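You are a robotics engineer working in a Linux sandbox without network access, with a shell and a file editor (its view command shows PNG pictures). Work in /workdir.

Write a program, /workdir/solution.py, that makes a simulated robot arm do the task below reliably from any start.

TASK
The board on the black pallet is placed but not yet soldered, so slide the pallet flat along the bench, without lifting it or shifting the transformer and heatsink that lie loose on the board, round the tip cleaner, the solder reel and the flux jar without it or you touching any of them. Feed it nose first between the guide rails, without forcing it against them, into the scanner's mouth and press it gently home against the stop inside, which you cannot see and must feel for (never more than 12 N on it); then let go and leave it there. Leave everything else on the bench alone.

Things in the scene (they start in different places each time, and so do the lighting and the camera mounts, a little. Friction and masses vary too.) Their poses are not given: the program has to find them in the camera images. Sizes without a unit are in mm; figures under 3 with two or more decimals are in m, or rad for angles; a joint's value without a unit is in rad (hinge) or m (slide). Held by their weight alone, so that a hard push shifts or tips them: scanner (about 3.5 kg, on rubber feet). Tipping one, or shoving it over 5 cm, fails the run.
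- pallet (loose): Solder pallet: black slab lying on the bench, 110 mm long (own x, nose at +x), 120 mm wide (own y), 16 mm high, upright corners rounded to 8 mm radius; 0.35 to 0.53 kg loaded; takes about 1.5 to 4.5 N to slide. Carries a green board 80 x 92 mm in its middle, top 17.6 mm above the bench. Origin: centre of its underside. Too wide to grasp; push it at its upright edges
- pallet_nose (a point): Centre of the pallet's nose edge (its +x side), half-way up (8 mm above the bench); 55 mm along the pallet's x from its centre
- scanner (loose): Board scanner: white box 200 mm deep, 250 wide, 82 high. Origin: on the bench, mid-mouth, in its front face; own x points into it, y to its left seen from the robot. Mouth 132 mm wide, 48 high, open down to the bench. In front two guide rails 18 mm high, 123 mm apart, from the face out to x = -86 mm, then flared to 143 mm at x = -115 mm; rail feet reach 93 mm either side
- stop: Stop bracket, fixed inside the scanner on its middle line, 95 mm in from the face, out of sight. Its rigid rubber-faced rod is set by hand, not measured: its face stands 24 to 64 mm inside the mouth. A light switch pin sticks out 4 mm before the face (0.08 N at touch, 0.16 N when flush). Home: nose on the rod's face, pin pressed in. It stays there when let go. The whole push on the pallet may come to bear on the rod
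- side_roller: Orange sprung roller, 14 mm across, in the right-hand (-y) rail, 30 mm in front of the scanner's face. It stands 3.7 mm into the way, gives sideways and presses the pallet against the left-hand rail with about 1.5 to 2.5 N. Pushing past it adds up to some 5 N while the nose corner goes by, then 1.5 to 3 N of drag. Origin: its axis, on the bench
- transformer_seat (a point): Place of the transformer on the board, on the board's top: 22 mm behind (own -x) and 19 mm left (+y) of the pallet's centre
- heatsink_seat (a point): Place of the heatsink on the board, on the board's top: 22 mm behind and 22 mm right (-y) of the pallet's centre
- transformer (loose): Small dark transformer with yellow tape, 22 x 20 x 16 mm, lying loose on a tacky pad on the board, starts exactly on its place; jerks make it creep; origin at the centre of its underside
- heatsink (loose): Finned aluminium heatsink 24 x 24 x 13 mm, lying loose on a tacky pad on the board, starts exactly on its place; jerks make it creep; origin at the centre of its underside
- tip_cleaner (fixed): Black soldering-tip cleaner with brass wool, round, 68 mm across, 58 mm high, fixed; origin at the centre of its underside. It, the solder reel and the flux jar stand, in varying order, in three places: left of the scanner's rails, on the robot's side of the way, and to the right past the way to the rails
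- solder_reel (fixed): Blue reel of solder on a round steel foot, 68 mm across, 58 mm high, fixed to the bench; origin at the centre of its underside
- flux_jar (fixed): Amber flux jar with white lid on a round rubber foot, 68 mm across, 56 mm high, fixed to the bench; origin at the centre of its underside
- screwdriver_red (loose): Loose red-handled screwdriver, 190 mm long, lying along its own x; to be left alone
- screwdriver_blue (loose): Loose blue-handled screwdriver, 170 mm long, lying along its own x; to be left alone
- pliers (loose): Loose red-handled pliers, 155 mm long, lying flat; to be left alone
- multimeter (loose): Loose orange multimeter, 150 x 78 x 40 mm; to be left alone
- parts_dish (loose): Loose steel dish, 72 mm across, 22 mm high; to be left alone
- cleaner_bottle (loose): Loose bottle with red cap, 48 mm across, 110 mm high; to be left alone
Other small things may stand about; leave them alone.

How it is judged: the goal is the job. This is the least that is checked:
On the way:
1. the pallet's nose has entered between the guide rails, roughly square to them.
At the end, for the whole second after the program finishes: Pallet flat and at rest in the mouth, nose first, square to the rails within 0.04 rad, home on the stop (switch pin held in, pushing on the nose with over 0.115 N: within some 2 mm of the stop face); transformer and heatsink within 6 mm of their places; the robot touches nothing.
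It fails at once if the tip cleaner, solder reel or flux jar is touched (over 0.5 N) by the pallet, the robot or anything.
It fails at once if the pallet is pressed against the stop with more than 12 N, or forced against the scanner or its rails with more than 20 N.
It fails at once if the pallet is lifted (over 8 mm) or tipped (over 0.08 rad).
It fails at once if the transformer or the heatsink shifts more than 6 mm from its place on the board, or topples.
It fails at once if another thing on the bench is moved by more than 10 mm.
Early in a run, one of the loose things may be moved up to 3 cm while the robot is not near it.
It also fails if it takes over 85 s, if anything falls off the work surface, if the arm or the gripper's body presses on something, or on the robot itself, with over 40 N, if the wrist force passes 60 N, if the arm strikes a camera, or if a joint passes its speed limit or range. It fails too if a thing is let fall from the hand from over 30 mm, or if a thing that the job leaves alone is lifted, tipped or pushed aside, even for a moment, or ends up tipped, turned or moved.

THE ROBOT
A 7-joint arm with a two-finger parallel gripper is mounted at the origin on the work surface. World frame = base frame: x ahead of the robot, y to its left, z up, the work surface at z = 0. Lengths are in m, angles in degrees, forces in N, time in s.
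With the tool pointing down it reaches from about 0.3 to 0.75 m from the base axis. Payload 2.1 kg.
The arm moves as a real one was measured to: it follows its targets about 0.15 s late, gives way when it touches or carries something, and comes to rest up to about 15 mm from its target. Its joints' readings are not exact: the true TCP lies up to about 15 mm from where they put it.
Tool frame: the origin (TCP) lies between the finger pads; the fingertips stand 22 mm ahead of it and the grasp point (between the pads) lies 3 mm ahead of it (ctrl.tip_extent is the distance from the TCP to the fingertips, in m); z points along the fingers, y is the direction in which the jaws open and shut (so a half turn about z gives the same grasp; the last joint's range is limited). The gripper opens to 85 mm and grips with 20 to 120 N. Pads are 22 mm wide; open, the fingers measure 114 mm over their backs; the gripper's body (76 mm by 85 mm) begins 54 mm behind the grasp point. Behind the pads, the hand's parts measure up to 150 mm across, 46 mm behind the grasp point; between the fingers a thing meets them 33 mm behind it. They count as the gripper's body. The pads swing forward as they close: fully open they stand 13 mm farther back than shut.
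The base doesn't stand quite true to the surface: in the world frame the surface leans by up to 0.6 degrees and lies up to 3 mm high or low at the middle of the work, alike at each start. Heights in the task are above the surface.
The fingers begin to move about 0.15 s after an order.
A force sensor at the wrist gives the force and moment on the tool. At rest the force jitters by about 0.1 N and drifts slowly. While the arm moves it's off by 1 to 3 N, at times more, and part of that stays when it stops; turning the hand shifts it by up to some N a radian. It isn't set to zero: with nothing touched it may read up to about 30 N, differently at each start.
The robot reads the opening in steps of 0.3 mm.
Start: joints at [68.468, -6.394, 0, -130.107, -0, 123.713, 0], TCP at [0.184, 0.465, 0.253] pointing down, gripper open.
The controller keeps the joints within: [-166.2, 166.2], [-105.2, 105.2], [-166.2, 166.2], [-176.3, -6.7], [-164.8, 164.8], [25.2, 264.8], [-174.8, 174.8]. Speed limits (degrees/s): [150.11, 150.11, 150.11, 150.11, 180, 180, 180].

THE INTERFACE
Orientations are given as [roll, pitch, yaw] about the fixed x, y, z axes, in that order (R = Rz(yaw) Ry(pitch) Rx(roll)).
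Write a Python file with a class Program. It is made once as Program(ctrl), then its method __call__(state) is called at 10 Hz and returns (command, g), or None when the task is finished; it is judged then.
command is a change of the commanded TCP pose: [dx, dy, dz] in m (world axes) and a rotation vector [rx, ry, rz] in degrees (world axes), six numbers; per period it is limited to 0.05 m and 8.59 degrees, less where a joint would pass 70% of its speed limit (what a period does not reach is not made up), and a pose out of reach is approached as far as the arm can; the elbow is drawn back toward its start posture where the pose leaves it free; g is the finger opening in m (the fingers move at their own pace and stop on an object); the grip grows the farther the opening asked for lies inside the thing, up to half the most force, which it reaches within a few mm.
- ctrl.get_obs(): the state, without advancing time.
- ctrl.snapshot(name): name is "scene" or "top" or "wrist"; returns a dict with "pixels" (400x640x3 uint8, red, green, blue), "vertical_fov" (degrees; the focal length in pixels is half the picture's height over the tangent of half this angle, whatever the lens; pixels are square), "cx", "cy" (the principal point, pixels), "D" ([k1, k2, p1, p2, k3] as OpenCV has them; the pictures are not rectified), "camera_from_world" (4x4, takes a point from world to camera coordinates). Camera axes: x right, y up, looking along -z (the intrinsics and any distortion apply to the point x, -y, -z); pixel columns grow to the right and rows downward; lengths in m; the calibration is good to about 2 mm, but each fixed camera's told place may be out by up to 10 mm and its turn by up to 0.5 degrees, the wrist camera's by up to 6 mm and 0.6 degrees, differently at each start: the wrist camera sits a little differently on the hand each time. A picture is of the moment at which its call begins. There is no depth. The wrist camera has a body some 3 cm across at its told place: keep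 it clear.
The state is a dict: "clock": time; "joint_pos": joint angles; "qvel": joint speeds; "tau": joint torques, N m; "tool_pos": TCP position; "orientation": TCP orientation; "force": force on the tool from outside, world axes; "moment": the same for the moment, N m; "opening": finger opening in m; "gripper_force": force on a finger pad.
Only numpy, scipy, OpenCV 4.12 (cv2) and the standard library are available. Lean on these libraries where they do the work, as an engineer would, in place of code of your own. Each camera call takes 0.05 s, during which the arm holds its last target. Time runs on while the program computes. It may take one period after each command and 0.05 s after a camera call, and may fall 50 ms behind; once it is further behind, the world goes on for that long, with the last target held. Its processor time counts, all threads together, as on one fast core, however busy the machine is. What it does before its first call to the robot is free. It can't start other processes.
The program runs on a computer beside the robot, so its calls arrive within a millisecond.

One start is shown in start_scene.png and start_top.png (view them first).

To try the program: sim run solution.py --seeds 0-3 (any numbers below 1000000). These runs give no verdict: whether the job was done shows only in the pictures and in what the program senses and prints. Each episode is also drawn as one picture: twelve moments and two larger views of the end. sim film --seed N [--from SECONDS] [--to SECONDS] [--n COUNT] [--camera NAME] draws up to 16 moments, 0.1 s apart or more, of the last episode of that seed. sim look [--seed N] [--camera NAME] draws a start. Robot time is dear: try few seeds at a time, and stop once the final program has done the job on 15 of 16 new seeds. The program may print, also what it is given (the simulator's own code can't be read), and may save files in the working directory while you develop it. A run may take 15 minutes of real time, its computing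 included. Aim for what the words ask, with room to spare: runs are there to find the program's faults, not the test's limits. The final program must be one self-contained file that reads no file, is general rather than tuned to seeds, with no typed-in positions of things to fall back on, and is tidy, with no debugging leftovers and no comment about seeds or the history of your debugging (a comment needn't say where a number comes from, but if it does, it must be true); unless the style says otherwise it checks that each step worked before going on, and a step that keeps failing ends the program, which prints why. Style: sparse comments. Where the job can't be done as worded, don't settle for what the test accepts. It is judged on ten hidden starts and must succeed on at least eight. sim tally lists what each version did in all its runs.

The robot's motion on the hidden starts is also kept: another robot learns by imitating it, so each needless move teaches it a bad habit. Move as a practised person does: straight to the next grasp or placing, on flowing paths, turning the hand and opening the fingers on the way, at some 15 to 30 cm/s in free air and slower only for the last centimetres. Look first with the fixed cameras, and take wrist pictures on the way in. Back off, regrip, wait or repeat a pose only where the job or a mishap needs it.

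View /workdir/start_scene.png

View /workdir/start_top.png

```bash
cd /workdir; ls -la; sim --help; nproc; python3 -c "import sys,numpy,scipy,cv2;print(sys.version,numpy.__version__,scipy.__version__,cv2.__version__)"; python3 -c "import matplotlib"
```

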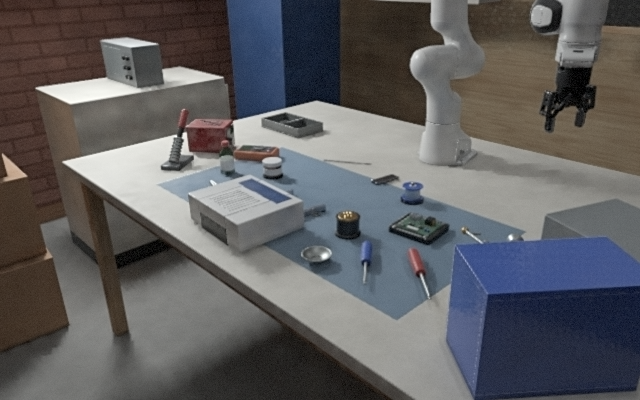

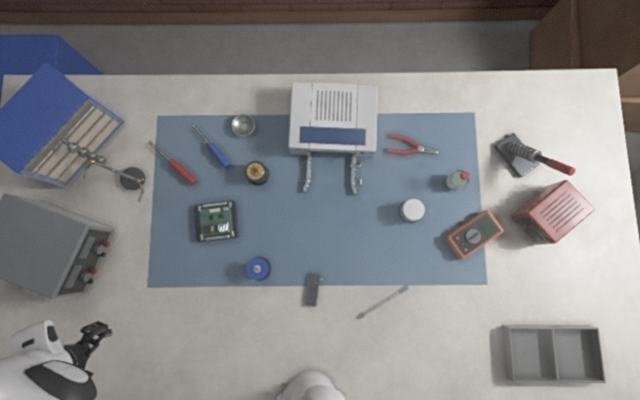

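```text
total 676
drwxr-xr-x  3 agent agent   4096 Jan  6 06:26 .
drwxr-xr-x 23 root  root    4096 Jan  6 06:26 ..
drwxr-xr-x  2 agent agent   4096 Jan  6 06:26 pics
-rw-r--r--  1 agent agent 368921 Jan  1  1970 start_scene.png
-rw-r--r--  1 agent agent 306556 Jan  1  1970 start_top.png
usage: sim [-h] {run,look,film,tally} ...

positional arguments:
  {run,look,film,tally}

options:
  -h, --help            show this help message and exit
4
3.13.15 (main, Aug  5 2026, 12:25:43) [GCC 15.3.0] 2.3.5 1.16.1 4.12.0
Traceback (most recent call last):
  File "<string>", line 1, in <module>
    import matplotlib
ModuleNotFoundError: No module named 'matplotlib'
```

```bash
cd /workdir; for c in run look film tally; do sim $c --help; done; ls pics; sim tally
```

```bash
cd /workdir; for s in 1 2 3 4 5 6; do sim look --seed $s --camera top; done; ls pics
```

```text
usage: sim run [-h] [--seeds SEEDS] [--film] program

positional arguments:
  program

options:
  -h, --help     show this help message and exit
  --seeds SEEDS
  --film
usage: sim look [-h] [--seed SEED] [--camera CAMERA]

options:
  -h, --help       show this help message and exit
  --seed SEED
  --camera CAMERA
usage: sim film [-h] [--seed SEED] [--from START] [--to STOP] [--n N]
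                [--camera CAMERA]

options:
  -h, --help       show this help message and exit
  --seed SEED
  --from START
  --to STOP
  --n N
  --camera CAMERA
usage: sim tally [-h] [program]

positional arguments:
  program

options:
  -h, --help  show this help message and exit
no runs yet
```

```text
picture: /workdir/pics/look_1.png
picture: /workdir/pics/look_2.png
picture: /workdir/pics/look_3.png
picture: /workdir/pics/look_4.png
picture: /workdir/pics/look_5.png
picture: /workdir/pics/look_6.png
look_1.png
look_2.png
look_3.png
look_4.png
look_5.png
look_6.png
```

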